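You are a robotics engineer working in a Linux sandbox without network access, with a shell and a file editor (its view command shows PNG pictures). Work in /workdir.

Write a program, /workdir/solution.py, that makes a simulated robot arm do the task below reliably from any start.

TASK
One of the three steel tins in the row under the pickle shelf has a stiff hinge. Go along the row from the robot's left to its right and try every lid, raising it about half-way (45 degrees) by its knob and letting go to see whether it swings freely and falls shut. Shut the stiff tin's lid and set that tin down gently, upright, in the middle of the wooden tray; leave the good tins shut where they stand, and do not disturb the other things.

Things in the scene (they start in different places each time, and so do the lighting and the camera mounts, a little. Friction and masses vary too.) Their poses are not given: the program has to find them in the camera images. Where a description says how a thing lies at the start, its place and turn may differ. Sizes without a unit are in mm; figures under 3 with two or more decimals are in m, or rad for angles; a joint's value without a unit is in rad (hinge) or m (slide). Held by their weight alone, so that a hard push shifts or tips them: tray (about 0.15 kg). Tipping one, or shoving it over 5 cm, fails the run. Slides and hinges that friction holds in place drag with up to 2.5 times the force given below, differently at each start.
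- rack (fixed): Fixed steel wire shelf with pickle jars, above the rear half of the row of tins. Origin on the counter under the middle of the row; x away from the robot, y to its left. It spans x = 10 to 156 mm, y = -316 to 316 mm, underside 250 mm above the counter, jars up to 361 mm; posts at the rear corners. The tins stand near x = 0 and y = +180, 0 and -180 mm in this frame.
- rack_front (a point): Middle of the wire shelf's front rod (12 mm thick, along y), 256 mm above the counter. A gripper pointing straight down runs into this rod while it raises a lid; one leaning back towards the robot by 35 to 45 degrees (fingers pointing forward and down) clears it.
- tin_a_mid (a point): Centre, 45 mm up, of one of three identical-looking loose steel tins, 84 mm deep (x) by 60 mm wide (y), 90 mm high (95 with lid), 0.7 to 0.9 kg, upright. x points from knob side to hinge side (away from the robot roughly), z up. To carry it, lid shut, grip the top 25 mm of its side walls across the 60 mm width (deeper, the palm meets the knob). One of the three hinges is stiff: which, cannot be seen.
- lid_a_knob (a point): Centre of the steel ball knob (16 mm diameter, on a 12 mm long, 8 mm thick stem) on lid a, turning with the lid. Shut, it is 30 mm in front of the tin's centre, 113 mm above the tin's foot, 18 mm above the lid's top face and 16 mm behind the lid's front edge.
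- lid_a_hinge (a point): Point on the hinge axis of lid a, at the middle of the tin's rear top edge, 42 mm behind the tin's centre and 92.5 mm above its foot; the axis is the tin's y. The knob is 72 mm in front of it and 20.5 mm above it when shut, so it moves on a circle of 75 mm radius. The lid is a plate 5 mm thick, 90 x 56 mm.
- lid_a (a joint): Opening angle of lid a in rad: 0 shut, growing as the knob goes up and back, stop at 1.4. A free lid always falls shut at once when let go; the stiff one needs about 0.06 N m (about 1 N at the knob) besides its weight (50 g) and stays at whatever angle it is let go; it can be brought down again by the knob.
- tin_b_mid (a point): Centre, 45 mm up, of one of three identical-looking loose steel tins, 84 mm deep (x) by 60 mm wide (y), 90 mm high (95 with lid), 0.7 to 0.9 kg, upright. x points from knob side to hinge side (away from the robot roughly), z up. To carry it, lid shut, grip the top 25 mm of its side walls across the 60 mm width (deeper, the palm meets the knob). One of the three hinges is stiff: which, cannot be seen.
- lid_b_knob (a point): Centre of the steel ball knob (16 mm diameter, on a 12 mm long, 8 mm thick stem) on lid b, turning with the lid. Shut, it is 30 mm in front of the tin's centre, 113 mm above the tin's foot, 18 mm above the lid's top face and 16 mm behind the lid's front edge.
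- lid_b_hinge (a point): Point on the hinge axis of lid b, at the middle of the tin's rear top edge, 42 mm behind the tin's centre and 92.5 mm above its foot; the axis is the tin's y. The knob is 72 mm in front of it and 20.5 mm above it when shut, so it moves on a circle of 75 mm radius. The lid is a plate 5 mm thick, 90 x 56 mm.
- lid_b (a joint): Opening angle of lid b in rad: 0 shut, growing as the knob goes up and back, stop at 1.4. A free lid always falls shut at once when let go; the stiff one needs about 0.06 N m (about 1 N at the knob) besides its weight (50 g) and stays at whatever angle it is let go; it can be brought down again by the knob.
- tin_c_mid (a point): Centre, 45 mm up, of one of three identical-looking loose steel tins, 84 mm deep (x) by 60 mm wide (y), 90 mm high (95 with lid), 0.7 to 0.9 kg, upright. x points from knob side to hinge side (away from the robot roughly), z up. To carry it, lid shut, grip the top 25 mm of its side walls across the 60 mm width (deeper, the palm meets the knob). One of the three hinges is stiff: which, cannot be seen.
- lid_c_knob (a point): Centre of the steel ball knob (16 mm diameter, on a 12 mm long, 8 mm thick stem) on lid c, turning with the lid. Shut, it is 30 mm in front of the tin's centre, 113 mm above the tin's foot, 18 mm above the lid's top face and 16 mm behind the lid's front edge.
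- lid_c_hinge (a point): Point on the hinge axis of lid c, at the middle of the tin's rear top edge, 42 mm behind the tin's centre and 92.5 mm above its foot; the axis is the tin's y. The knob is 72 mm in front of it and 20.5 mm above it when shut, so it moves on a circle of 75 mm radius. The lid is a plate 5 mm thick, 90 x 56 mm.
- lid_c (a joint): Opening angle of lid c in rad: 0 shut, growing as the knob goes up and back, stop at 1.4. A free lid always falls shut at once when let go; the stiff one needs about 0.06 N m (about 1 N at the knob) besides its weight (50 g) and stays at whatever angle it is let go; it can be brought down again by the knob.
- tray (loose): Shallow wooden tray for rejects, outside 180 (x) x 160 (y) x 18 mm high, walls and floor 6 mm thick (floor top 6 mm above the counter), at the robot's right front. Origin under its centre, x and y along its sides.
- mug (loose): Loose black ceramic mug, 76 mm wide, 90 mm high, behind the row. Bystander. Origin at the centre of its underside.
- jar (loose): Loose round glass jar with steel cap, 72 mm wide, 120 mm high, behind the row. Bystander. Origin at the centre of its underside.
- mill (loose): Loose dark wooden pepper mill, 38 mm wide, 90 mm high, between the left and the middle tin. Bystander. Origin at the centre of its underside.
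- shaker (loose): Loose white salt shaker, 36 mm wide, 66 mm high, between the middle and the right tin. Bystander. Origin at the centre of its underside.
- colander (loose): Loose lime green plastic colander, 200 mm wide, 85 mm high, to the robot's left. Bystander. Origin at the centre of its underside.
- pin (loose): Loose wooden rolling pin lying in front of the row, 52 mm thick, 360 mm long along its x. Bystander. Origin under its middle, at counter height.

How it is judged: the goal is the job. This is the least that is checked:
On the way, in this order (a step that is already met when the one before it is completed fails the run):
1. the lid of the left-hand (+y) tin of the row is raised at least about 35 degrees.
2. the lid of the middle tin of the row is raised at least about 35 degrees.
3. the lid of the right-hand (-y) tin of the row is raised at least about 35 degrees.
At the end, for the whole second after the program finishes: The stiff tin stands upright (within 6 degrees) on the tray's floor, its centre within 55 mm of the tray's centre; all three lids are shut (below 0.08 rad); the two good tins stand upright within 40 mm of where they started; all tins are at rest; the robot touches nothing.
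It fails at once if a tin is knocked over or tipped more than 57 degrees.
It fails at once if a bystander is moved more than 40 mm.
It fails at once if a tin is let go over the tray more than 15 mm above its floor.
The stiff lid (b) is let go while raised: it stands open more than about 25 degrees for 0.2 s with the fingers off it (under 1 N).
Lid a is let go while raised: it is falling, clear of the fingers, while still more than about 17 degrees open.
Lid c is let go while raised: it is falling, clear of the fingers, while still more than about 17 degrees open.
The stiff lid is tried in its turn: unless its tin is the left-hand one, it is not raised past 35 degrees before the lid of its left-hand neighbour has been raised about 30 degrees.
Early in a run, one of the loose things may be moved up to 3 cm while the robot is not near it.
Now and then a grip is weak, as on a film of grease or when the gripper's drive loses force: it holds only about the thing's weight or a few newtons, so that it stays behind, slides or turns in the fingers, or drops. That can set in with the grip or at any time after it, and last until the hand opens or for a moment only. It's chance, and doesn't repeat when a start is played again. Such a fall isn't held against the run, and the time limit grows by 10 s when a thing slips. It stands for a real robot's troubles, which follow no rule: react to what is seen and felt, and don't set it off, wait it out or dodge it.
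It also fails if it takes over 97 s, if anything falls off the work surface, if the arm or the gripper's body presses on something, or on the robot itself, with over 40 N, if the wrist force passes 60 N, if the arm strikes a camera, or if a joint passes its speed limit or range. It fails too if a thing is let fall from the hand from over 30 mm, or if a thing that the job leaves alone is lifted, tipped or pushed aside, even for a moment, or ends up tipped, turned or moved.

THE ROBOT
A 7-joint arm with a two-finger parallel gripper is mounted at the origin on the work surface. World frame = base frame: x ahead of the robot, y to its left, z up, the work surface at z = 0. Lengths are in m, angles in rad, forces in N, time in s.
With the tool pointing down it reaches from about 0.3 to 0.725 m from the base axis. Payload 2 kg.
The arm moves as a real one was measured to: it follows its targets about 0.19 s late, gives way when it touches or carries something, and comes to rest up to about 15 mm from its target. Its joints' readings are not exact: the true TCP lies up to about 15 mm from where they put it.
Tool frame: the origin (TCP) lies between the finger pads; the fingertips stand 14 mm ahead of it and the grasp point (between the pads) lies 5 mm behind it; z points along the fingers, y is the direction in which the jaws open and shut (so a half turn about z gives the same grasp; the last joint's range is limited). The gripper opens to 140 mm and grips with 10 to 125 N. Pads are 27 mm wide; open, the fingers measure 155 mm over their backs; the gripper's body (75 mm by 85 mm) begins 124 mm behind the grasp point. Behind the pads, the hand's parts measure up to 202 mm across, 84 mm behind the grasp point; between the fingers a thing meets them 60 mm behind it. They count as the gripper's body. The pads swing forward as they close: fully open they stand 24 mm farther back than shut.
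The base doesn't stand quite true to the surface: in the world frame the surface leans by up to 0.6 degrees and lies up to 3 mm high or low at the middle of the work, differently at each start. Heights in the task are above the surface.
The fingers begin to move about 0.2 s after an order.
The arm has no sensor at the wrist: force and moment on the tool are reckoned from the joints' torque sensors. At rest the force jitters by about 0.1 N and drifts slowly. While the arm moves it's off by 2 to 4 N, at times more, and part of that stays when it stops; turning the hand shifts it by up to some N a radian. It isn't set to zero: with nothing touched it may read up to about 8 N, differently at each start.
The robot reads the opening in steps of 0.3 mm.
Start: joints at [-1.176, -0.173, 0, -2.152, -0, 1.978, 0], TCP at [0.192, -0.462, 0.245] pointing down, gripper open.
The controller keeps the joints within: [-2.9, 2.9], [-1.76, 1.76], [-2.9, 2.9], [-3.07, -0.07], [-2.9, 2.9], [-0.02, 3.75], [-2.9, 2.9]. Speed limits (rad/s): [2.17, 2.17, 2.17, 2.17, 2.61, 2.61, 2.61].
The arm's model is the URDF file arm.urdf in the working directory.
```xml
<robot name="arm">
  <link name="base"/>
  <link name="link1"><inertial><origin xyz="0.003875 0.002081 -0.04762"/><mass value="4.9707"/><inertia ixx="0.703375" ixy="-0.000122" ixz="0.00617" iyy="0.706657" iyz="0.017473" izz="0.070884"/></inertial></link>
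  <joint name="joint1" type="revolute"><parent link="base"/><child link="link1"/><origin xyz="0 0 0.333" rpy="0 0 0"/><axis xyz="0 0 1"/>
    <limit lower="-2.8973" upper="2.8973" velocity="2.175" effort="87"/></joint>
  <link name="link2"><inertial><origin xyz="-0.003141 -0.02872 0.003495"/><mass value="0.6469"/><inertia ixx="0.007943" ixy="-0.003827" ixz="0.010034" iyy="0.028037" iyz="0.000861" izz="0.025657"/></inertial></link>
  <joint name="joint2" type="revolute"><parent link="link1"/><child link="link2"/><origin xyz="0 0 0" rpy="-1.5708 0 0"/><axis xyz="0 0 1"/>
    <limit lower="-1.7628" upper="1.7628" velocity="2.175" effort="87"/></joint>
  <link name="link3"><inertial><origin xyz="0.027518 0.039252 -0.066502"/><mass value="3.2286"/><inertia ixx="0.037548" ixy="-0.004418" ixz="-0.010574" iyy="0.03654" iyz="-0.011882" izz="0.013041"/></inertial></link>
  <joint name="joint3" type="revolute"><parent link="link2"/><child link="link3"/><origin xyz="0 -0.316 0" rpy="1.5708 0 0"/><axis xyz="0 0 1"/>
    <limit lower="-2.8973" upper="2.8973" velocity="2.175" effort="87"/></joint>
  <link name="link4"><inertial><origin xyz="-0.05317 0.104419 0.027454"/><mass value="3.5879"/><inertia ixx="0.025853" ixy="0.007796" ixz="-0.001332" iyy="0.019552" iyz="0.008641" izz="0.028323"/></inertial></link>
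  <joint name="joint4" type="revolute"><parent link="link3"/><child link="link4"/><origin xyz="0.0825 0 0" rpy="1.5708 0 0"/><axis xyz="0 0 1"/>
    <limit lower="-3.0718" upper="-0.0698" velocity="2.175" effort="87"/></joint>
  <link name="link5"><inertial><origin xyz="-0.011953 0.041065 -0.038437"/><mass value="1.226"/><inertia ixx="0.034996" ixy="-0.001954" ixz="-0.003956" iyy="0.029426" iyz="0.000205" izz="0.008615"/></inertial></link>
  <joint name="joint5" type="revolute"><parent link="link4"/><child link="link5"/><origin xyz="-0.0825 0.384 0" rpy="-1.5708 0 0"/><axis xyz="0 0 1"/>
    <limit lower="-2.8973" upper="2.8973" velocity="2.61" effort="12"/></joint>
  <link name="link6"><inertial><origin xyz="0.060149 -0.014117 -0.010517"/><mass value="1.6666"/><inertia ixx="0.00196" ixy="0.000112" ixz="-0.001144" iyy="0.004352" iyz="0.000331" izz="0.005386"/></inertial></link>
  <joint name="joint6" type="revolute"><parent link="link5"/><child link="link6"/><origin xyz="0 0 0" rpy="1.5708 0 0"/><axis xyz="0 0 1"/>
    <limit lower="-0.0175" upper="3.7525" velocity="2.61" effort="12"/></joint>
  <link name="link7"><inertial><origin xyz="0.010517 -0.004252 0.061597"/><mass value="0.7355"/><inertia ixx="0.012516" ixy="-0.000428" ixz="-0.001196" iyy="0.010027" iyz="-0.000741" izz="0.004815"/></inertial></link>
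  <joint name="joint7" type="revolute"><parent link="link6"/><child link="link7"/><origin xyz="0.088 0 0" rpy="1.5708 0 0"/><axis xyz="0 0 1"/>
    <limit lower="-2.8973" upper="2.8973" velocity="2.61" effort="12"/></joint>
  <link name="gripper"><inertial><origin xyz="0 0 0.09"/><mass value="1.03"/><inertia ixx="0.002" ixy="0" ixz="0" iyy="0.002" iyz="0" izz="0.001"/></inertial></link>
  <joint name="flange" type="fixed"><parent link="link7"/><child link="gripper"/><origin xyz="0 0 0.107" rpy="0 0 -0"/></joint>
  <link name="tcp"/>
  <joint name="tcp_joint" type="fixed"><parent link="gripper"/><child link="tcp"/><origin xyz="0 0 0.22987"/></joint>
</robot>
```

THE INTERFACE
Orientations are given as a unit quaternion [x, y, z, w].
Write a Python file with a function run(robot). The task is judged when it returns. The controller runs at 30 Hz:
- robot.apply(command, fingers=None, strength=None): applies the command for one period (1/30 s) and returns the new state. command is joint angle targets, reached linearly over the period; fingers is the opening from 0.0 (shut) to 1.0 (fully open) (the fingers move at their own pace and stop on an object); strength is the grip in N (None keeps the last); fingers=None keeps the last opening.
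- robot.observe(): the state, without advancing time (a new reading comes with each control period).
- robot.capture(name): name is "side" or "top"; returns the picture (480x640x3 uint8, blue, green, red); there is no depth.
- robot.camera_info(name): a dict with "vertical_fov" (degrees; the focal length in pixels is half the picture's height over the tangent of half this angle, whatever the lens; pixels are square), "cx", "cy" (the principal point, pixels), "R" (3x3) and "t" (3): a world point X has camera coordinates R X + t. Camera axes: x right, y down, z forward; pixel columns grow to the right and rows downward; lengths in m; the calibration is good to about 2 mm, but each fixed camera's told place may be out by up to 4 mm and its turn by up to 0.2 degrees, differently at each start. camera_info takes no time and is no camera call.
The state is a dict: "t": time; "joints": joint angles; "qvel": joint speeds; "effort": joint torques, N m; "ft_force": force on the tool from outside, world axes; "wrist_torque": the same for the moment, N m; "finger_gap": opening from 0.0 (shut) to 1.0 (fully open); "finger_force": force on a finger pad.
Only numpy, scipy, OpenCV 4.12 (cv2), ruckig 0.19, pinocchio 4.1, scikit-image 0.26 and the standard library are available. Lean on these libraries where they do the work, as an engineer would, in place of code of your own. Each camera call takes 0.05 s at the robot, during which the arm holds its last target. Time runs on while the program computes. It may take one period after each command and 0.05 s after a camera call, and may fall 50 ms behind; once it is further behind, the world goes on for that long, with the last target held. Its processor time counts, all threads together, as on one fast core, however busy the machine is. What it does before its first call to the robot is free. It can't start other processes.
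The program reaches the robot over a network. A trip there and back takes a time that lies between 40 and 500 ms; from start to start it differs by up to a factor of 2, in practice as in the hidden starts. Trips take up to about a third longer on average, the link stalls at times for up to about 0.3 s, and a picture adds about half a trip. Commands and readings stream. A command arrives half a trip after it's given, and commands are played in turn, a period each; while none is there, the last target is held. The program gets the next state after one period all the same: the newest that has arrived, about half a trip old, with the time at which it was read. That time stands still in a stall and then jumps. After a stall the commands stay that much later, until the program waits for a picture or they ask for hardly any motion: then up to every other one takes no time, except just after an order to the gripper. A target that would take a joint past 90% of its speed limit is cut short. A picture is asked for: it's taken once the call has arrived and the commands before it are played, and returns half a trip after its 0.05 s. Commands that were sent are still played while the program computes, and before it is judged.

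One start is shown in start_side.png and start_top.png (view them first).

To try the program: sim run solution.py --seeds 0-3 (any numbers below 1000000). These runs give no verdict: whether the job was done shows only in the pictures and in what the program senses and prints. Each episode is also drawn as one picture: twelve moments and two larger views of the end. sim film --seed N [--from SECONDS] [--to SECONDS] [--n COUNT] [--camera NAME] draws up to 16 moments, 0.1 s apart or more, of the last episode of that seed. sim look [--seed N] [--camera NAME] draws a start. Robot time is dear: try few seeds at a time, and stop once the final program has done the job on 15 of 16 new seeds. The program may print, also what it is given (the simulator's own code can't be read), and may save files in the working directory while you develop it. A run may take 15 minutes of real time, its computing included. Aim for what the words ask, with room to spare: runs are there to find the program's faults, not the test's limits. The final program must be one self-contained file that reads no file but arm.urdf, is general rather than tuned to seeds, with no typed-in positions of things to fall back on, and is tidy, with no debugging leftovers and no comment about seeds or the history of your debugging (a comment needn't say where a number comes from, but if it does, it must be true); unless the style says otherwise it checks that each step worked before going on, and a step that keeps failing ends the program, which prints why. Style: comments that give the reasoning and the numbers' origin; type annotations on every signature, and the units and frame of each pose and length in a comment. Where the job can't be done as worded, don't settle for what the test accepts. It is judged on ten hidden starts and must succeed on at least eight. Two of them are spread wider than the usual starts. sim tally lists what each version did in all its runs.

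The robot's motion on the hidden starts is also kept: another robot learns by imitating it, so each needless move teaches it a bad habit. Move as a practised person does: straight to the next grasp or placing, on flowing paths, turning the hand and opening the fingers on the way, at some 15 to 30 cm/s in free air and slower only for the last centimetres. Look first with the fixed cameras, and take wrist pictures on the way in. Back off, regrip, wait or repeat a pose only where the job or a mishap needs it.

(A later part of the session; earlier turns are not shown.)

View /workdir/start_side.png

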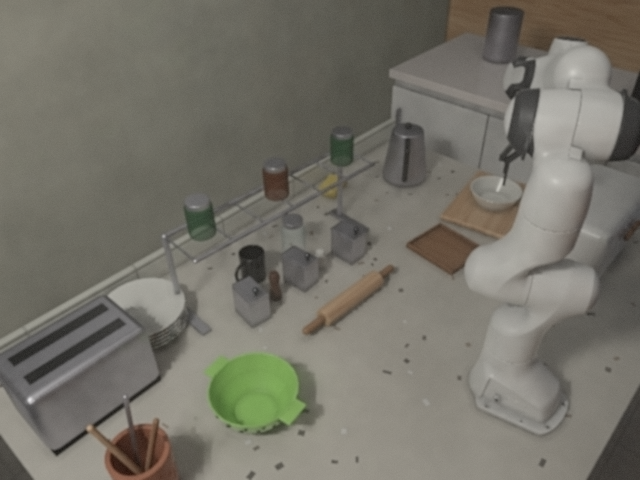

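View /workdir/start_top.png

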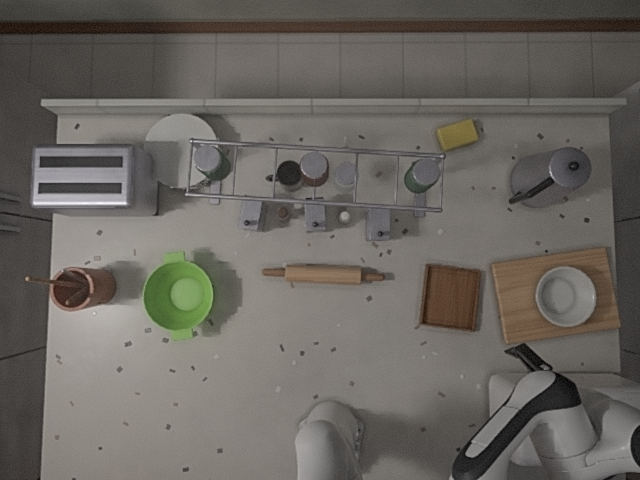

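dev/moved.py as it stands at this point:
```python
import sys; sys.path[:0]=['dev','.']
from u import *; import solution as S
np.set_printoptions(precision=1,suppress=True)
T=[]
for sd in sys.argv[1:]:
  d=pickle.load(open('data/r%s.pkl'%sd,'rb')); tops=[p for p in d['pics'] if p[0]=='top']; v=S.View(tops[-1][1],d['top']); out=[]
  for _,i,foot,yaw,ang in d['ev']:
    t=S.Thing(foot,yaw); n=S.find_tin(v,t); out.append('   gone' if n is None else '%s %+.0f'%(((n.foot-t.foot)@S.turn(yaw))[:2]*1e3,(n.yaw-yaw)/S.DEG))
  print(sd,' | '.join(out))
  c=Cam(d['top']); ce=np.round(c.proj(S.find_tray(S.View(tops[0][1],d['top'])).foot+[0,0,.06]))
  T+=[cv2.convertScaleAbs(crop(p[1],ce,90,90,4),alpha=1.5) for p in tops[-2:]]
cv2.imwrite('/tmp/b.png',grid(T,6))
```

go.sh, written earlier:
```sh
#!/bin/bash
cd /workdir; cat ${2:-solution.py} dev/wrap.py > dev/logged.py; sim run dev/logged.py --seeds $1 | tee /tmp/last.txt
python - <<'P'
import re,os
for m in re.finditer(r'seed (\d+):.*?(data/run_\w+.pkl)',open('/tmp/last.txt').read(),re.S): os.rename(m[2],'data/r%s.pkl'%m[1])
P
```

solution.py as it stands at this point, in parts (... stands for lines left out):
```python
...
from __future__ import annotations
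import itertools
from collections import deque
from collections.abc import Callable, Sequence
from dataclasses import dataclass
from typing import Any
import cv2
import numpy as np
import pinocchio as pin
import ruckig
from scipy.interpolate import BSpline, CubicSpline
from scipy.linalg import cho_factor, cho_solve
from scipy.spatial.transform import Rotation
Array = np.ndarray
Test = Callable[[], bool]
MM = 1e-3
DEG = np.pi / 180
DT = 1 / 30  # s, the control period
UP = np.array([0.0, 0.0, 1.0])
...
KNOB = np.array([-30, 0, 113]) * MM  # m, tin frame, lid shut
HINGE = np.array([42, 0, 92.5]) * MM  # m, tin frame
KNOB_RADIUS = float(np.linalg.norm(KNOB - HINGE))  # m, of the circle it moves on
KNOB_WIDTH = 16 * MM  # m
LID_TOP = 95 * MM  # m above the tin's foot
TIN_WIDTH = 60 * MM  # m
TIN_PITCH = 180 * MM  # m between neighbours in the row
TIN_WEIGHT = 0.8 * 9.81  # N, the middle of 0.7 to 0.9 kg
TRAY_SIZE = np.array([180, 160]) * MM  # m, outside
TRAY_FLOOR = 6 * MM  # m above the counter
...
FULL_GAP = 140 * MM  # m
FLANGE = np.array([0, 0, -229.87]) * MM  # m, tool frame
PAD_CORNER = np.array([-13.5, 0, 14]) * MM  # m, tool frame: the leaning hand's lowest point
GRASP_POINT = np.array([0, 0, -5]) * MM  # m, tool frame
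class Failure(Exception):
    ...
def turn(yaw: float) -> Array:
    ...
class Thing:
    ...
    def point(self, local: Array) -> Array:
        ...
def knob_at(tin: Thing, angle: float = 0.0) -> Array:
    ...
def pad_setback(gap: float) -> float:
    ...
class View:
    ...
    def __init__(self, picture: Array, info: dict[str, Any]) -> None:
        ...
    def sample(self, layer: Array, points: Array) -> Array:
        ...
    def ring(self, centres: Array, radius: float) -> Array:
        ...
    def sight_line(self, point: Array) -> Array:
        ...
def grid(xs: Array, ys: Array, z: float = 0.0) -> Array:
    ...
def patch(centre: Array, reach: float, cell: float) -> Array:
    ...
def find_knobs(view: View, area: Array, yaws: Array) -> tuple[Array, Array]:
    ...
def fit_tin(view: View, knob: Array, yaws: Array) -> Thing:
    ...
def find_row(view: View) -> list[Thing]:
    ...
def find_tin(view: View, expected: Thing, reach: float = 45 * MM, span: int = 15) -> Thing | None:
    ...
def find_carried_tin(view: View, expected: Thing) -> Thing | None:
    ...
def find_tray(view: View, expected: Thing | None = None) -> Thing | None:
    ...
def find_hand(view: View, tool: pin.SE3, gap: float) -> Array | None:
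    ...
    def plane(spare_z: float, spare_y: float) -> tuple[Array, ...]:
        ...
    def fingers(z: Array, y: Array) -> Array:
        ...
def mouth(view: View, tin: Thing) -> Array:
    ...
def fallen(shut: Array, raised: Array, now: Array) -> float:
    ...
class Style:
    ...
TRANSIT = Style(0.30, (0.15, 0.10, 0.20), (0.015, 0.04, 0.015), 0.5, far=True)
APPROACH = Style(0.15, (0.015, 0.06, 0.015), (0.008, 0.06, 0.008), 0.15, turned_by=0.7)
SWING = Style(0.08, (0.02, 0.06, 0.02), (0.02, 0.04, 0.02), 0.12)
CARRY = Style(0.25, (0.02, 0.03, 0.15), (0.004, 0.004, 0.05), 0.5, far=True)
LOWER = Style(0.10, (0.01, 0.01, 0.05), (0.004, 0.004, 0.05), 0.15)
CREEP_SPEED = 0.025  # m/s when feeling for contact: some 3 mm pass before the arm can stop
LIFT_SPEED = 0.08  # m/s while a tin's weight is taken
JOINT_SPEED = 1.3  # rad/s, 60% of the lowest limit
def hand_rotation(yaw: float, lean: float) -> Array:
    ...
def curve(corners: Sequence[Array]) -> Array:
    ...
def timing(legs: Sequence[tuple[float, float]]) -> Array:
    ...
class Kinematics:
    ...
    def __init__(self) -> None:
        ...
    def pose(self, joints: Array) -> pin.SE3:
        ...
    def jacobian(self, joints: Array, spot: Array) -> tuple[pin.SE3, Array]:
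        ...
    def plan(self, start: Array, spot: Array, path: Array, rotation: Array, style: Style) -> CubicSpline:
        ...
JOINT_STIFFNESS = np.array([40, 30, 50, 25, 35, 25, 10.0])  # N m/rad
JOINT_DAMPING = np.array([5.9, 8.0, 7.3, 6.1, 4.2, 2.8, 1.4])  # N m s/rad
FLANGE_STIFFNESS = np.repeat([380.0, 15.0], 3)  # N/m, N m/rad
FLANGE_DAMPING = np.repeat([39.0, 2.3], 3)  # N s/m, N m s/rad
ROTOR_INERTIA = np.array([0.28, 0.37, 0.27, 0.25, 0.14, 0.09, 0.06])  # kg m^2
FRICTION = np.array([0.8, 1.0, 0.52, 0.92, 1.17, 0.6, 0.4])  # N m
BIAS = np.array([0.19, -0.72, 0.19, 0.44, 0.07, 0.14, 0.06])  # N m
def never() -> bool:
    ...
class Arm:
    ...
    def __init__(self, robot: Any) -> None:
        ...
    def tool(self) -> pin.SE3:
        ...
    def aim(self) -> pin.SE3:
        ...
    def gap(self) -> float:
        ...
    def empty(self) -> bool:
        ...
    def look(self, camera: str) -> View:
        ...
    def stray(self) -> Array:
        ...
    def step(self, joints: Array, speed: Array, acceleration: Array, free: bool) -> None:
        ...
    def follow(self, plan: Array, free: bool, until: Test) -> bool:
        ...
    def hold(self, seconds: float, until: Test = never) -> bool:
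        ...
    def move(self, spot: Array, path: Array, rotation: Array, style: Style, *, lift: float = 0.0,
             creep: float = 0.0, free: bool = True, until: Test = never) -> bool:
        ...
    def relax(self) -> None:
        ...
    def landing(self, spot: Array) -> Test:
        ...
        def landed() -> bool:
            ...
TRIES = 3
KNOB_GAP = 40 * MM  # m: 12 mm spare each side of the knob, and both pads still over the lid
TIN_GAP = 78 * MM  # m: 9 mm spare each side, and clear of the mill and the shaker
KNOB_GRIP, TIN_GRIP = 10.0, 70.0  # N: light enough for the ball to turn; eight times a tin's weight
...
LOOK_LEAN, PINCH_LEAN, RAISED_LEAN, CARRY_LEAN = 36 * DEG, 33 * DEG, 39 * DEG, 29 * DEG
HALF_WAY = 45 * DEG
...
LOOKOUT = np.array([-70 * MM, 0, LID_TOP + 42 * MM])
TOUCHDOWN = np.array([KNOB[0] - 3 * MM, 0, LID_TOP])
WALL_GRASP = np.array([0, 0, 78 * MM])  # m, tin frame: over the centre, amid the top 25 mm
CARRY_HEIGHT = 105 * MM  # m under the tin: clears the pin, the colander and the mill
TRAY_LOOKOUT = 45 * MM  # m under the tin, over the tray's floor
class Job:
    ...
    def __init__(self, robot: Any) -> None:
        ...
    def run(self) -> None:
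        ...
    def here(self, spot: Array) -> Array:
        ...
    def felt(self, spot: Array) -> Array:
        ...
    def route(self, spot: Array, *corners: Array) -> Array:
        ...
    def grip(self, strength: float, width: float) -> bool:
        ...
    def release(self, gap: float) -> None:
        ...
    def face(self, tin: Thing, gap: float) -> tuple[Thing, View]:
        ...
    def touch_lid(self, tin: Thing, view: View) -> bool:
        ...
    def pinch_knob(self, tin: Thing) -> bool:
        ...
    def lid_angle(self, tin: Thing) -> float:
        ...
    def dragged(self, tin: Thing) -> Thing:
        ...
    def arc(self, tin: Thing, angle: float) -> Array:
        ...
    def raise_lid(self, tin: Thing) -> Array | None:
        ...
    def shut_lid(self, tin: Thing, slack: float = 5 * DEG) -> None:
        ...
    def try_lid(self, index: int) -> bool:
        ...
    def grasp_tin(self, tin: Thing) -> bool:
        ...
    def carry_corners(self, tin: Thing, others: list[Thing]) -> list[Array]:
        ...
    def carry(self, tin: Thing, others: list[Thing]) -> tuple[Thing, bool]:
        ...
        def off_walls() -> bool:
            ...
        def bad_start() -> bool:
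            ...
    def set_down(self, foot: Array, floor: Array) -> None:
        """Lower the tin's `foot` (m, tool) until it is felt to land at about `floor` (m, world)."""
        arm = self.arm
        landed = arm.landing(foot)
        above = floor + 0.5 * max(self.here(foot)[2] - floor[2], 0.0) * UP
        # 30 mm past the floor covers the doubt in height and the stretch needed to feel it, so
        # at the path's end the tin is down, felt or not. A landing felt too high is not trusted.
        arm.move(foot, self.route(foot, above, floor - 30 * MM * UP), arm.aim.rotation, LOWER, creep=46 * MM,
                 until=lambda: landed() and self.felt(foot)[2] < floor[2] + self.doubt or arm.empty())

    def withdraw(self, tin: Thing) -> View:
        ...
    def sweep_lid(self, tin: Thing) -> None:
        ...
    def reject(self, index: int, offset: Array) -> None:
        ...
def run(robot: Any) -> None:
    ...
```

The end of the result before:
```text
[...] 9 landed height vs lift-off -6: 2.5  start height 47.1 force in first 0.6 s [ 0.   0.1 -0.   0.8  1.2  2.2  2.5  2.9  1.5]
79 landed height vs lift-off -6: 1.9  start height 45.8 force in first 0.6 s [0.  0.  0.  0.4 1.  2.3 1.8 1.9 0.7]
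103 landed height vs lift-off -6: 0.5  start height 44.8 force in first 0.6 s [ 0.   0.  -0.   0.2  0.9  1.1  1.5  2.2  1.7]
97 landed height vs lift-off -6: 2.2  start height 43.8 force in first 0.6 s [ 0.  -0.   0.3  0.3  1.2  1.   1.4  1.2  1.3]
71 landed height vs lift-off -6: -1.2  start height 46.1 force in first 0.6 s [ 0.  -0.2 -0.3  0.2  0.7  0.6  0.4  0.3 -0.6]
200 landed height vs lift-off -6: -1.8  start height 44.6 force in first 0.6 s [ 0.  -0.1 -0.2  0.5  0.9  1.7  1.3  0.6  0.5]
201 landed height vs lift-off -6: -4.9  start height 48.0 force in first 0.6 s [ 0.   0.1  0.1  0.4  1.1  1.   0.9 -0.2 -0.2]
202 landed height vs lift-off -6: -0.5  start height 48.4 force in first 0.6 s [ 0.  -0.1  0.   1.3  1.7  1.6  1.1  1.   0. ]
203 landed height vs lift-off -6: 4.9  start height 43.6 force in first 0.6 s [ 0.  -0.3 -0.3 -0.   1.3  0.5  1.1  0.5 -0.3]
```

```bash
cd /workdir && python - <<'E'
s=open('solution.py').read()
a='''until=lambda: landed() and self.felt(foot)[2] < floor[2] + self.doubt or arm.empty())'''
assert s.count(a)==1
s=s.replace(a,'''until=lambda: (landed() and self.felt(foot)[2] < floor[2] + self.doubt) or arm.empty())''')
open('solution.py','w').write(s)
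E
awk 'length>110{print FILENAME":"FNR": "length}' solution.py; md5sum solution.py; dev/go.sh 204-207 | grep -v " tin (array(\[ *-\?0\.\| touch True\| pinch True\| hand \["; python dev/moved.py 204 205 206 207
```

```text
488719abeeb292707f03ecca0b5cc2f1  solution.py
seed 204: ran (31.89 s, 0.07 s of it while the program computed)
  peaks (forces smoothed over 0.04 s; joint_speed as a share of its limit): {'wrist_N': 9.8, 'joint_speed': 0.44}
  printed:
      0.3 row [[586.0, 270.0, -6], [592.0, 96.0, -5], [568.0, -90.0, -9]] tray [ 528. -370.] -6
      7.4 raise True 46.0 [-1.8 -2. ]
      8.1 fallen 0.65  ab 0.225 bc 0.159 ac 0.087
     13.2 raise True 46.3 [-3. -2.]
     13.8 fallen 0.67  ab 0.163 bc 0.139 ac 0.070
     19.2 raise True 47.8 [-2.6  0.8]
     19.9 fallen 0.12  ab 0.140 bc 0.020 ac 0.145
     21.8 shut -0.2
     23.9 grasp True 58.1 73.6
     27.1 carried [10.4 11.6]
     29.1 carry True [0. 0. 0.] [ 6.4 10.4 -5.9]
     30.6 tin (array([3.5, 1.5]), np.float64(-1.0))
    The stiff tin is shut and stands in the tray.
    data/run_490e70.pkl
seed 205: ran (31.79 s, 0.3 s of it while the program computed)
  peaks (forces smoothed over 0.04 s; joint_speed as a share of its limit): {'wrist_N': 9.44, 'joint_speed': 0.49}
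  printed:
      0.3 row [[615.0, 227.0, -10], [603.0, 57.0, 3], [593.0, -123.0, -1]] tray [ 432. -358.] -6
      7.7 raise True 46.7 [-2.  -1.5]
      8.4 fallen 0.69  ab 0.131 bc 0.119 ac 0.054
     13.4 raise True 45.6 [-2.4 -1.1]
     14.0 fallen 0.82  ab 0.348 bc 0.301 ac 0.066
     19.6 raise True 47.2 [-1.7  1.7]
     20.3 fallen 0.08  ab 0.358 bc 0.030 ac 0.373
     22.2 shut -0.1
     24.2 grasp True 57.8 75.8
     26.9 carried [10.  9.]
     29.0 carry True [0. 0. 0.] [ 2.3 20.3 -5.4]
     30.4 tin (array([ 3.6, -5.5]), np.float64(1.0))
    The stiff tin is shut and stands in the tray.
    data/run_c2ec66.pkl
seed 206: ran (34.33 s, 0.17 s of it while the program computed)
  peaks (forces smoothed over 0.04 s; joint_speed as a share of its limit): {'wrist_N': 9.3, 'joint_speed': 0.49}
  printed:
      0.3 row [[613.0, 236.0, 2], [603.0, 67.0, 3], [601.0, -122.0, -1]] tray [ 464. -354.] 12
      7.5 raise True 45.8 [-2.2 -1.6]
      8.2 fallen 0.76  ab 0.285 bc 0.224 ac 0.071
     13.4 raise True 47.8 [-3.8 -0.6]
     14.0 fallen 0.09  ab 0.300 bc 0.031 ac 0.317
     15.9 shut 0.3
     21.6 raise True 45.3 [-2.6  1.2]
     22.3 fallen 0.73  ab 0.214 bc 0.170 ac 0.062
     23.9 tin (array([3.5, 3. ]), 1.0)
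     25.9 grasp True 57.8 75.0
     29.4 carried [13.4 14.1]
     31.5 carry True [0. 0. 0.] [ 4.8 17.7 -2.8]
     33.0 tin (array([ 3. , -0.5]), np.float64(0.0))
    The stiff tin is shut and stands in the tray.
    data/run_5101e0.pkl
seed 207: ran (31.82 s, 0.11 s of it while the program computed)
  peaks (forces smoothed over 0.04 s; joint_speed as a share of its limit): {'wrist_N': 9.9, 'joint_speed': 0.49}
  printed:
      0.3 row [[565.0, 251.0, -3], [565.0, 77.0, -2], [567.0, -110.0, 0]] tray [ 416. -286.] -12
      7.5 raise True 46.1 [-1.7 -2. ]
      8.2 fallen 0.59  ab 0.140 bc 0.121 ac 0.084
     13.4 raise True 47.9 [-3.8 -2.2]
     14.1 fallen 0.63  ab 0.127 bc 0.130 ac 0.076
     19.9 raise True 47.2 [-2.   1.4]
     20.6 fallen 0.14  ab 0.097 bc 0.017 ac 0.101
     22.4 shut -0.0
     24.6 grasp True 57.8 75.1
     27.1 carried [9.3 5.2]
     29.1 carry True [0. 0. 0.] [-2.3 12.9 -7.2]
     30.5 tin (array([ 3.1, -5. ]), np.float64(1.0))
    The stiff tin is shut and stands in the tray.
    data/run_668230.pkl
seed 204 drawn, picture: /workdir/pics/film_46_204.png
seed 205 drawn, picture: /workdir/pics/film_46_205.png
seed 206 drawn, picture: /workdir/pics/film_46_206.png
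seed 207 drawn, picture: /workdir/pics/film_46_207.png
4 run
204 [0.2 1.5] -2 | [-0.3  0.9] -2 |    gone
205 [1.  1.2] -3 | [0.6 0.9] -3 |    gone
206 [1.1 1.9] -1 |    gone | [1.  2.1] +2
207 [-1.1  0.4] -3 | [-1.6  0.4] -4 |    gone
```

View /tmp/b.png

```bash
cd /workdir && cp /tmp/b.png /tmp/b0.png; dev/go.sh 208-211 | grep -v " tin (array(\[ *-\?0\.\| touch True\| pinch True\| hand \["
```

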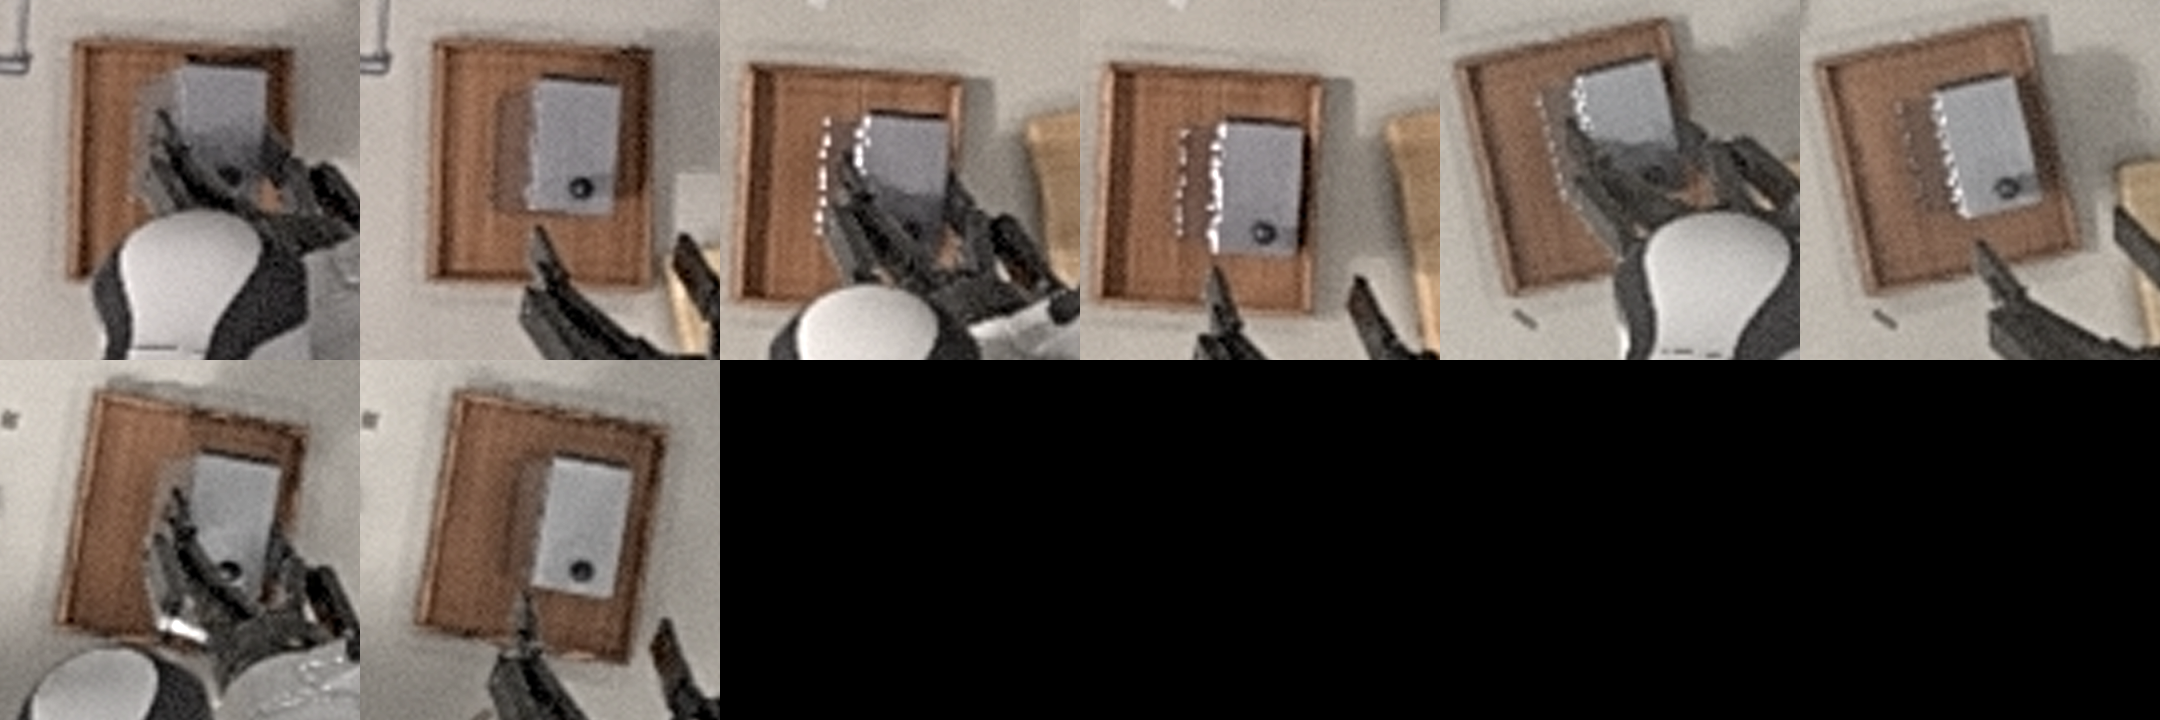

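```text
seed 208: ran (36.2 s, 0.19 s of it while the program computed)
  peaks (forces smoothed over 0.04 s; joint_speed as a share of its limit): {'wrist_N': 10.22, 'joint_speed': 0.49}
  printed:
      0.3 row [[612.0, 267.0, 3], [602.0, 78.0, 4], [600.0, -99.0, 7]] tray [ 560. -378.] -18
      7.7 raise True 47.0 [-2.3 -1.6]
      8.4 fallen 0.76  ab 0.280 bc 0.222 ac 0.071
     13.9 raise True 48.6 [-3.5 -1.1]
     14.6 fallen 0.11  ab 0.229 bc 0.032 ac 0.247
     16.6 shut 0.3
     22.7 raise True 46.4 [-2.6  0.8]
     23.4 fallen 0.71  ab 0.197 bc 0.192 ac 0.080
     25.0 tin (array([3.6, 0.9]), -4.0)
     26.9 grasp True 58.1 74.6
     31.1 carried [ 9.4 12.7]
     33.2 carry True [0. 0. 0.] [-0.5 16.5 -5.7]
     34.8 tin (array([ 3.7, -5. ]), np.float64(1.0))
    The stiff tin is shut and stands in the tray.
    data/run_0131d1.pkl
seed 209: ran (33.88 s, 0.15 s of it while the program computed)
  peaks (forces smoothed over 0.04 s; joint_speed as a share of its limit): {'wrist_N': 9.59, 'joint_speed': 0.49}
  printed:
      0.3 row [[580.0, 254.0, -4], [562.0, 72.0, 2], [543.0, -108.0, -5]] tray [ 356. -326.] 0
      7.6 raise True 47.1 [-2.2 -1.5]
      8.2 fallen 0.96  ab 0.698 bc 0.682 ac 0.026
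     13.5 raise True 47.3 [-2.5 -0.8]
     14.2 fallen 0.04  ab 0.499 bc 0.022 ac 0.497
     16.1 shut -0.1
     21.6 raise True 45.9 [-2.7 -0.3]
     22.2 fallen 0.92  ab 0.434 bc 0.410 ac 0.036
     23.8 tin (array([1.5, 0.5]), -2.0)
     25.7 grasp True 57.8 75.8
     29.3 carried [10. 12.]
     31.1 carry True [0. 0. 0.] [ 0.8  7.3 -6. ]
     32.5 tin (array([ 4. , -1.5]), np.float64(-1.0))
    The stiff tin is shut and stands in the tray.
    data/run_8de324.pkl
seed 210: ran (34.45 s, 0.11 s of it while the program computed)
  peaks (forces smoothed over 0.04 s; joint_speed as a share of its limit): {'wrist_N': 8.66, 'joint_speed': 0.5}
  printed:
      0.3 row [[580.0, 259.0, -5], [597.0, 80.0, 7], [603.0, -97.0, 0]] tray [ 476. -374.] 6
      7.8 raise True 46.0 [-1.7 -1.4]
      8.5 fallen 0.78  ab 0.367 bc 0.295 ac 0.082
     13.8 raise True 47.4 [-1.5 -0.3]
     14.5 fallen 0.07  ab 0.252 bc 0.018 ac 0.249
     16.4 shut 0.1
     22.0 raise True 46.3 [-2.9  1. ]
     22.6 fallen 0.82  ab 0.187 bc 0.175 ac 0.039
     24.2 tin (array([3.6, 1. ]), -2.0)
     26.1 grasp True 58.1 74.8
     29.6 carried [12.5 14.4]
     31.6 carry True [0. 0. 0.] [ 2.4 10.2 -2.9]
     33.1 tin (array([ 4.5, -5. ]), np.float64(2.0))
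    The stiff tin is shut and stands in the tray.
    data/run_10cb66.pkl
seed 211: ran (31.59 s, 0.16 s of it while the program computed)
  peaks (forces smoothed over 0.04 s; joint_speed as a share of its limit): {'wrist_N': 8.95, 'joint_speed': 0.49}
  printed:
      0.3 row [[563.0, 244.0, 1], [565.0, 60.0, -4], [577.0, -118.0, -4]] tray [ 468. -334.] 12
      7.5 raise True 45.5 [-1.4 -1.8]
      8.1 fallen 0.87  ab 0.393 bc 0.347 ac 0.052
     13.7 raise True 50.3 [-5.4 -2.1]
     14.3 fallen 0.83  ab 0.270 bc 0.228 ac 0.048
     19.8 raise True 47.7 [-2.6  1. ]
     20.4 fallen 0.14  ab 0.248 bc 0.037 ac 0.221
     22.2 shut -0.1
     24.3 grasp True 57.8 75.5
     26.8 carried [10.1 10.3]
     28.9 carry True [0. 0. 0.] [-3.7 15.7 -3.7]
     30.3 tin (array([ 2.9, -1.5]), np.float64(1.0))
    The stiff tin is shut and stands in the tray.
    data/run_296c54.pkl
seed 208 drawn, picture: /workdir/pics/film_50_208.png
seed 209 drawn, picture: /workdir/pics/film_50_209.png
seed 210 drawn, picture: /workdir/pics/film_50_210.png
seed 211 drawn, picture: /workdir/pics/film_50_211.png
4 run
```

```bash
cd /workdir && python dev/moved.py 208 209 210 211; sim run solution.py --seeds 212-215
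```

```text
208 [2.1 1.4] -1 |    gone | [0.7 3. ] +2
209 [-0.1  0.5] -1 |    gone | [1.4 0.6] -1
210 [ 0.4 -0. ] -2 |    gone | [1. 2.] +2
211 [1.  1.4] -2 | [-0.3  1.9] -4 |    gone
seed 212: ran (31.13 s, 0.11 s of it while the program computed)
  peaks (forces smoothed over 0.04 s; joint_speed as a share of its limit): {'wrist_N': 9.41, 'joint_speed': 0.49}
  printed:
    The stiff tin is shut and stands in the tray.
seed 213: ran (34.58 s, 0.11 s of it while the program computed)
  peaks (forces smoothed over 0.04 s; joint_speed as a share of its limit): {'wrist_N': 8.2, 'joint_speed': 0.39}
  printed:
    The stiff tin is shut and stands in the tray.
seed 214: ran (32.15 s, 0.13 s of it while the program computed)
  peaks (forces smoothed over 0.04 s; joint_speed as a share of its limit): {'wrist_N': 9.37, 'joint_speed': 0.49}
  printed:
    The stiff tin is shut and stands in the tray.
seed 215: ran (33.51 s, 0.08 s of it while the program computed)
  peaks (forces smoothed over 0.04 s; joint_speed as a share of its limit): {'wrist_N': 9.47, 'joint_speed': 0.49}
  printed:
    The stiff tin is shut and stands in the tray.
seed 212 drawn, picture: /workdir/pics/film_54_212.png
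seed 213 drawn, picture: /workdir/pics/film_54_213.png
seed 214 drawn, picture: /workdir/pics/film_54_214.png
seed 215 drawn, picture: /workdir/pics/film_54_215.png
4 run
```

```bash
cd /workdir && sim run solution.py --seeds 216-219; sim tally | tail -8; md5sum solution.py; python - <<'E'
import cv2,glob,numpy as np
for name,seeds in (('a',range(204,212)),('b',range(212,220))):
    T=[]
    for s in seeds:
        im=cv2.imread(sorted(glob.glob('/workdir/pics/film_*_%d.png'%s))[-1])[675:,:600][110:330,110:510]
        im=cv2.resize(cv2.convertScaleAbs(im,alpha=1.3),None,fx=2,fy=2,interpolation=cv2.INTER_CUBIC); cv2.putText(im,str(s),(5,25),0,.9,(0,0,255),2); T.append(im)
    cv2.imwrite('/tmp/%s.png'%name,np.vstack([np.hstack(T[i:i+2]) for i in range(0,8,2)]))
E
```

View /tmp/b.png

View /tmp/a.png

```text
seed 216: ran (30.8 s, 0.28 s of it while the program computed)
  peaks (forces smoothed over 0.04 s; joint_speed as a share of its limit): {'wrist_N': 8.89, 'joint_speed': 0.49}
  printed:
    The stiff tin is shut and stands in the tray.
seed 217: ran (32.43 s, 0.12 s of it while the program computed)
  peaks (forces smoothed over 0.04 s; joint_speed as a share of its limit): {'wrist_N': 9.67, 'joint_speed': 0.49}
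  printed:
    The stiff tin is shut and stands in the tray.
seed 218: ran (35.65 s, 0.16 s of it while the program computed)
  peaks (forces smoothed over 0.04 s; joint_speed as a share of its limit): {'wrist_N': 8.97, 'joint_speed': 0.49}
  printed:
    The stiff tin is shut and stands in the tray.
seed 219: ran (30.77 s, 0.14 s of it while the program computed)
  peaks (forces smoothed over 0.04 s; joint_speed as a share of its limit): {'wrist_N': 10.23, 'joint_speed': 0.49}
  printed:
    The stiff tin is shut and stands in the tray.
seed 216 drawn, picture: /workdir/pics/film_58_216.png
seed 217 drawn, picture: /workdir/pics/film_58_217.png
seed 218 drawn, picture: /workdir/pics/film_58_218.png
seed 219 drawn, picture: /workdir/pics/film_58_219.png
4 run
version 7, dev/logged.py: 4 runs, on seeds 71,79,97,103; peak wrist force 10 N, highest fall 0 mm, largest shift of a thing to be left alone 4 mm
version 8, dev/logged.py: 1 runs, on seeds 7; peak wrist force 9 N, highest fall 0 mm, largest shift of a thing to be left alone 3 mm
version 9, dev/logged.py: 1 runs, on seeds 8; peak wrist force 10 N, highest fall 61 mm, largest shift of a thing to be left alone 3 mm
version 10, dev/logged.py: 1 runs, on seeds 8; peak wrist force 10 N, highest fall 68 mm, largest shift of a thing to be left alone 13 mm
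version 11, dev/logged.py: 1 runs, on seeds 8; peak wrist force 10 N, highest fall 64 mm, largest shift of a thing to be left alone 3 mm
version 12, dev/logged.py: 4 runs, on seeds 200-203; peak wrist force 10 N, highest fall 0 mm, largest shift of a thing to be left alone 3 mm
version 13, dev/logged.py: 8 runs, on seeds 204-211; peak wrist force 10 N, highest fall 0 mm, largest shift of a thing to be left alone 3 mm
version 14, solution.py as it stands: 8 runs, on seeds 212-219; peak wrist force 10 N, highest fall 0 mm, largest shift of a thing to be left alone 3 mm
488719abeeb292707f03ecca0b5cc2f1  solution.py
```

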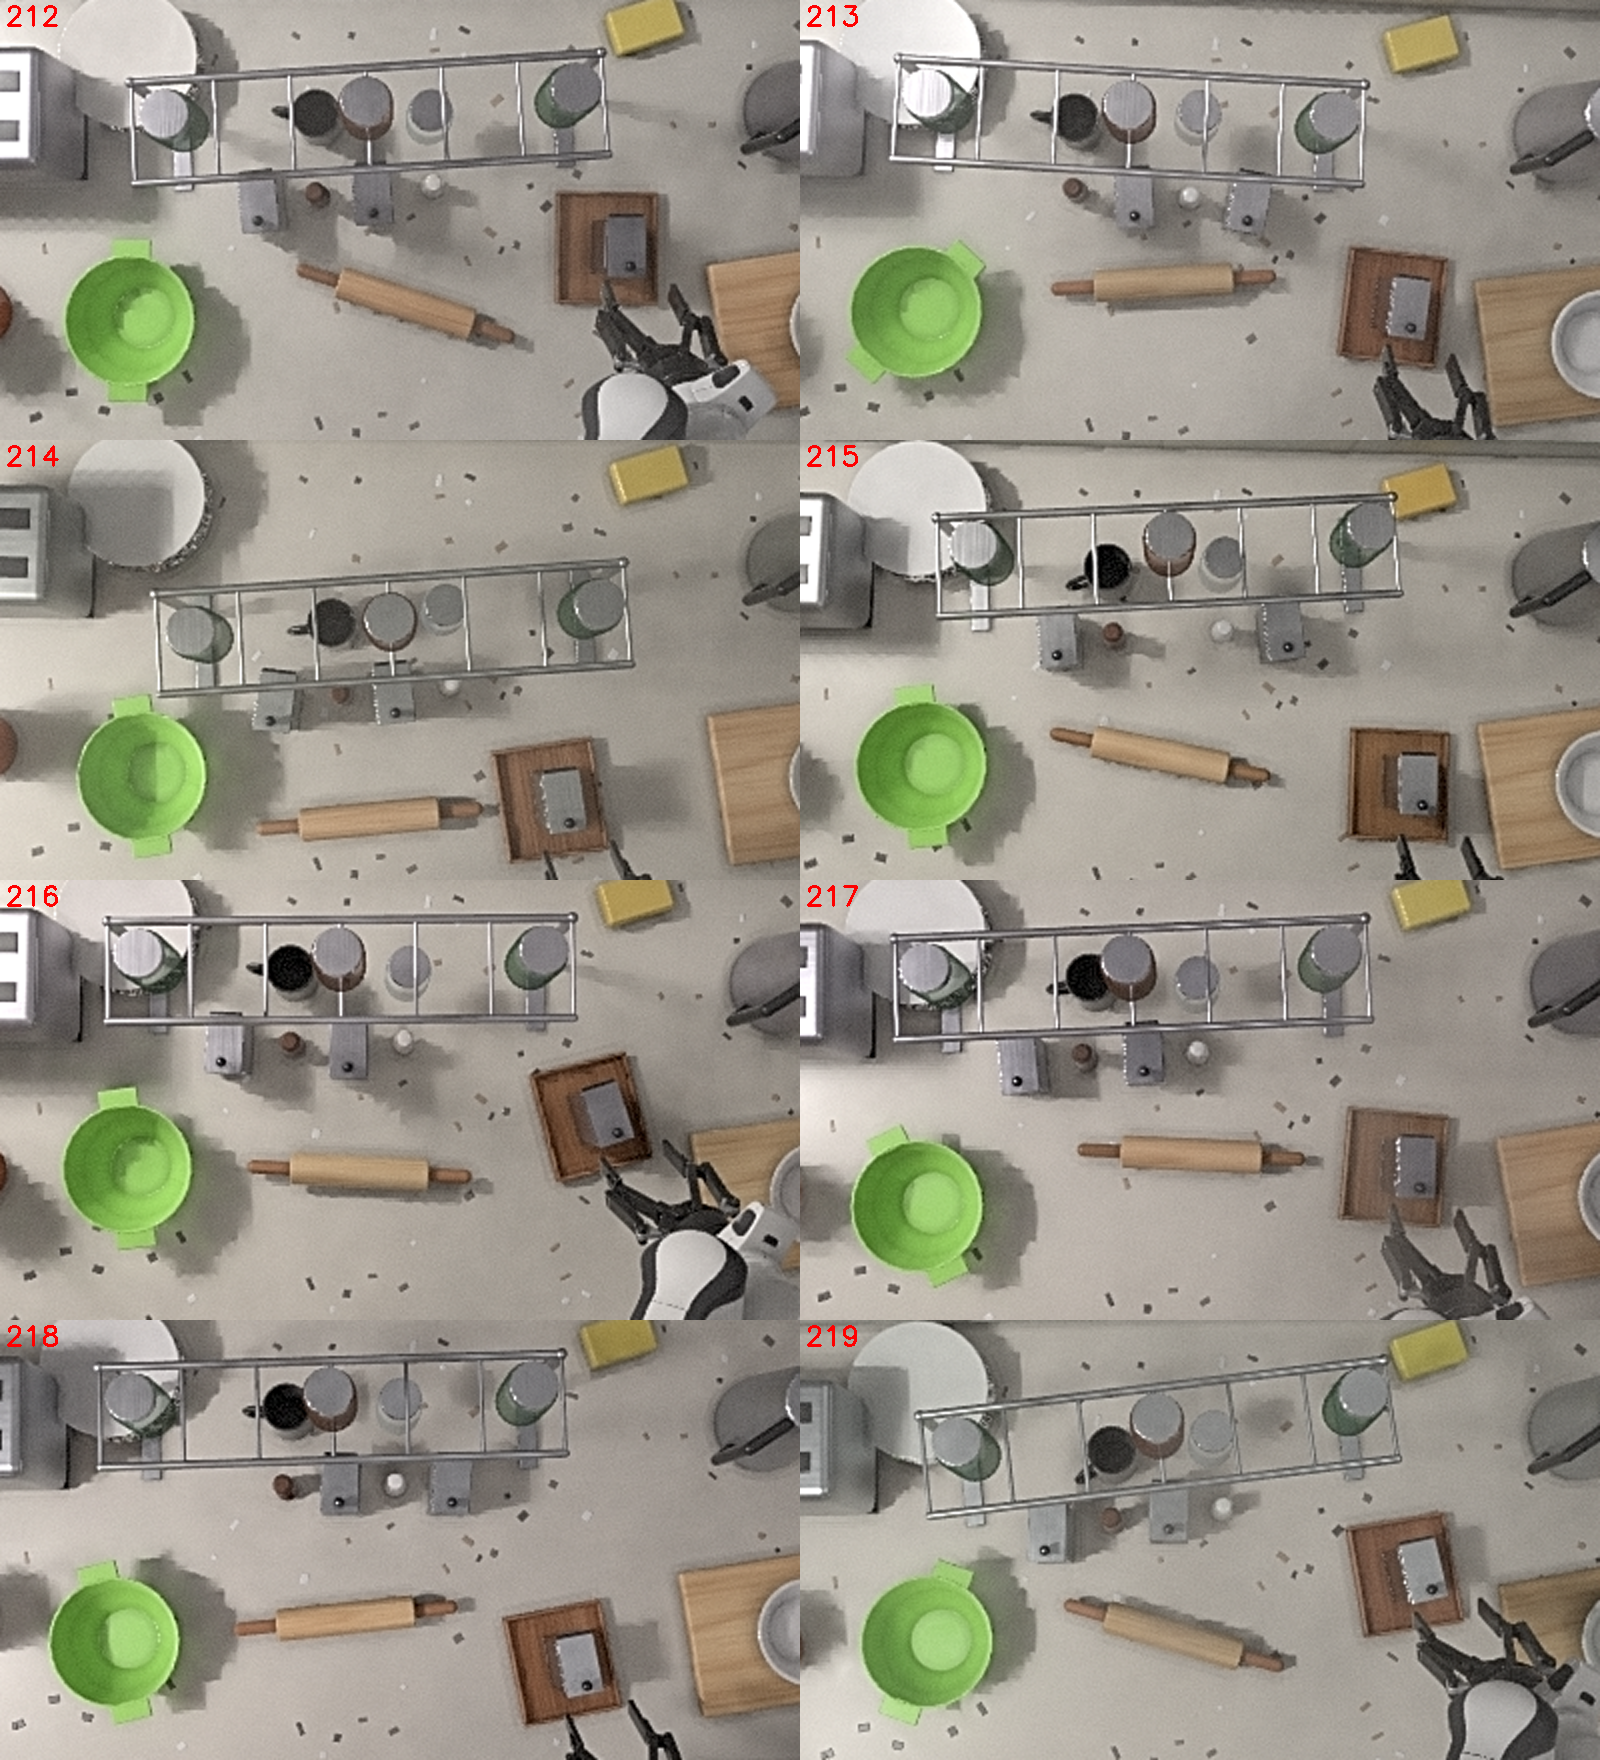

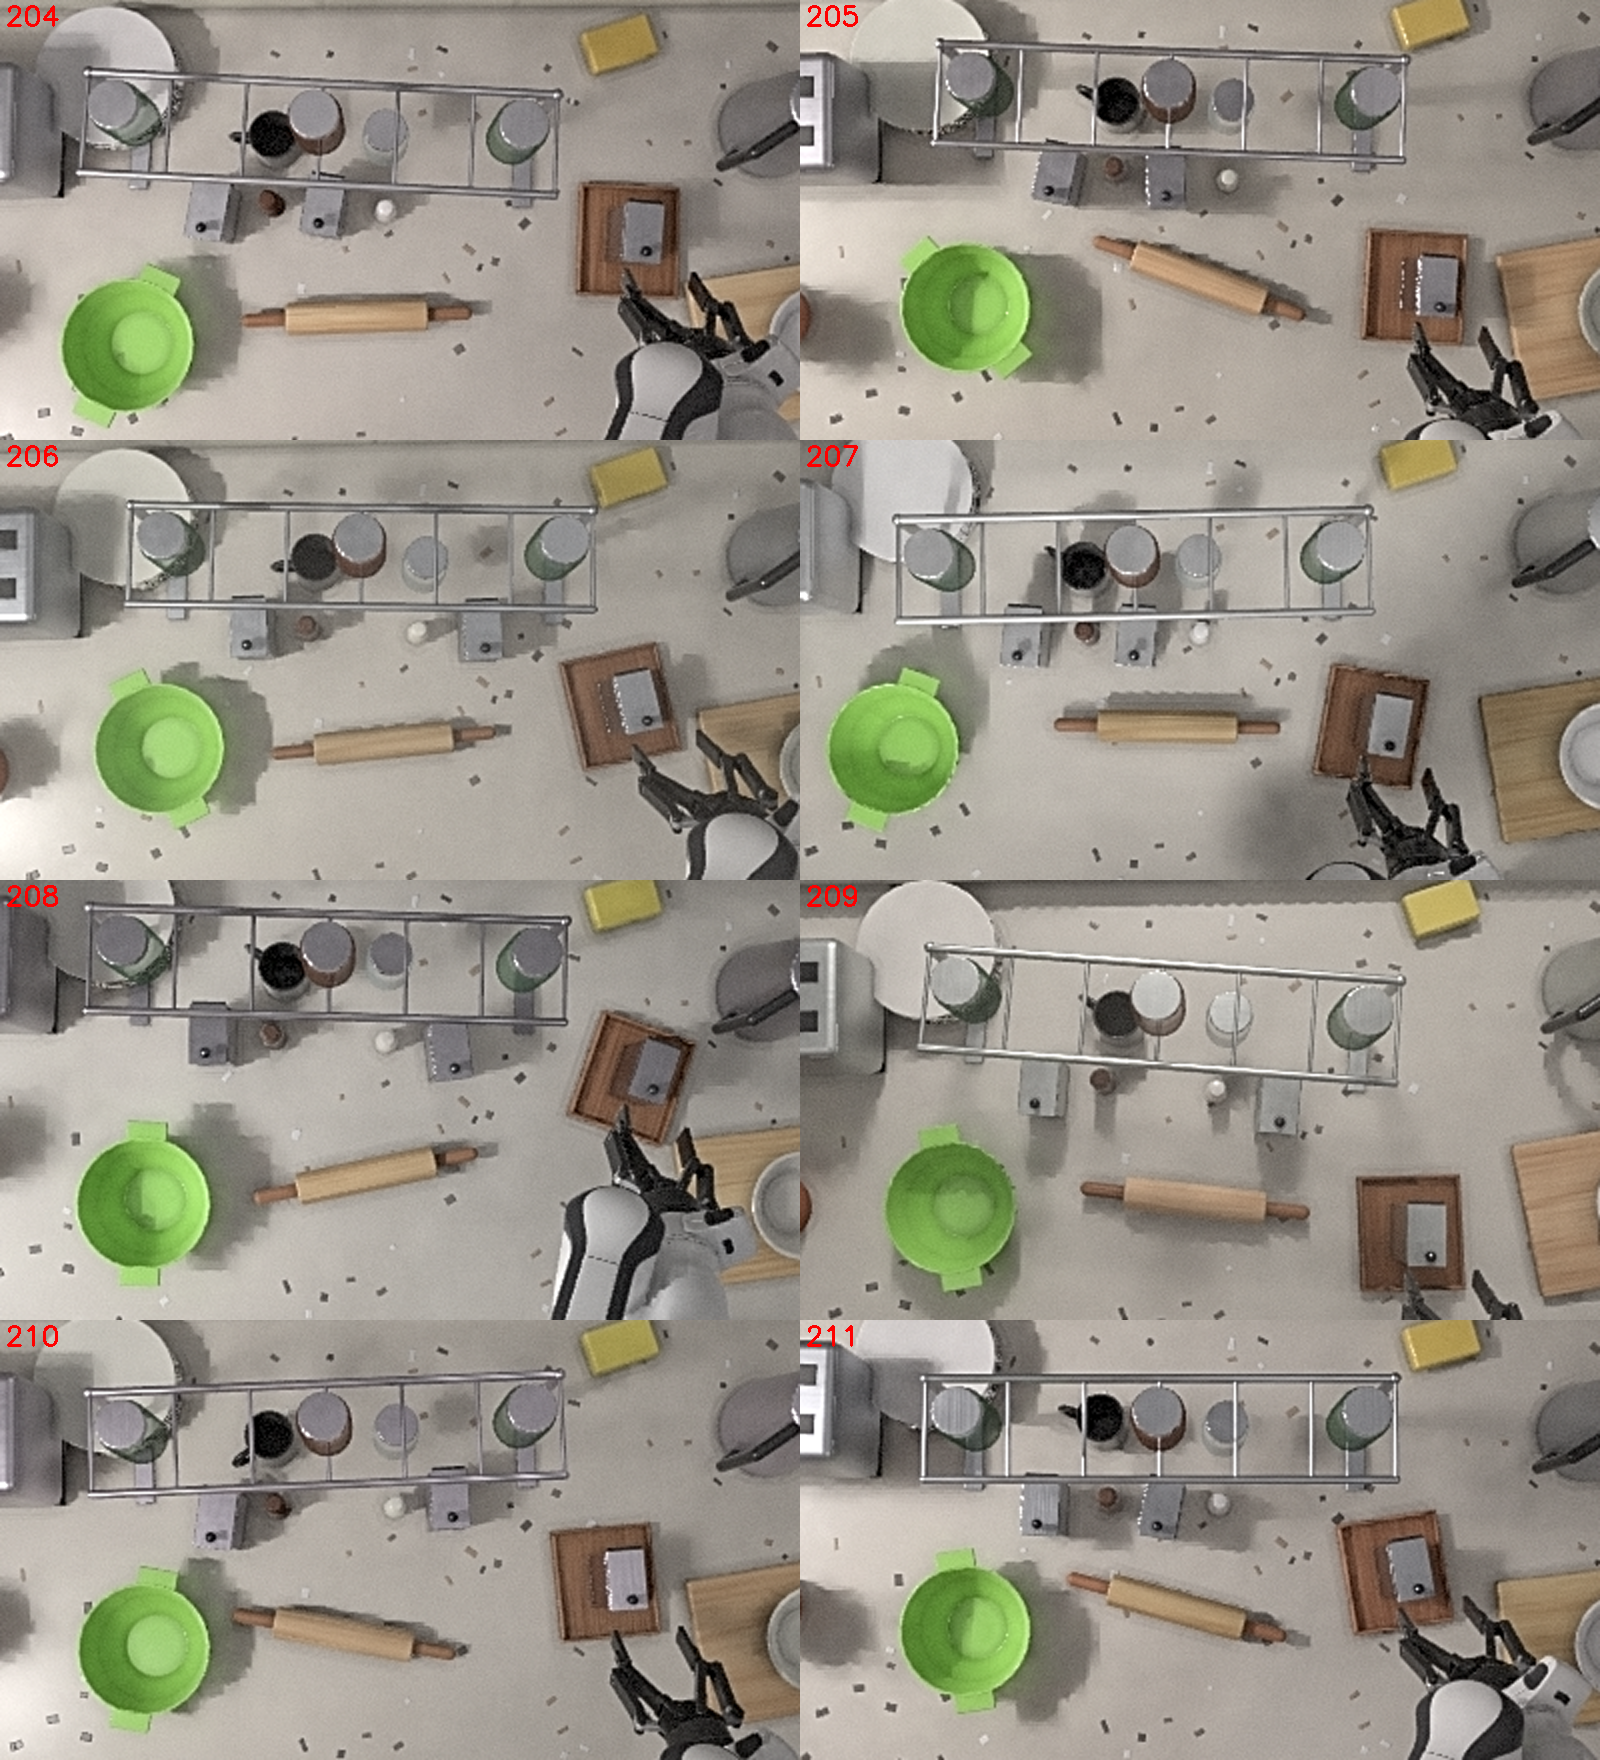

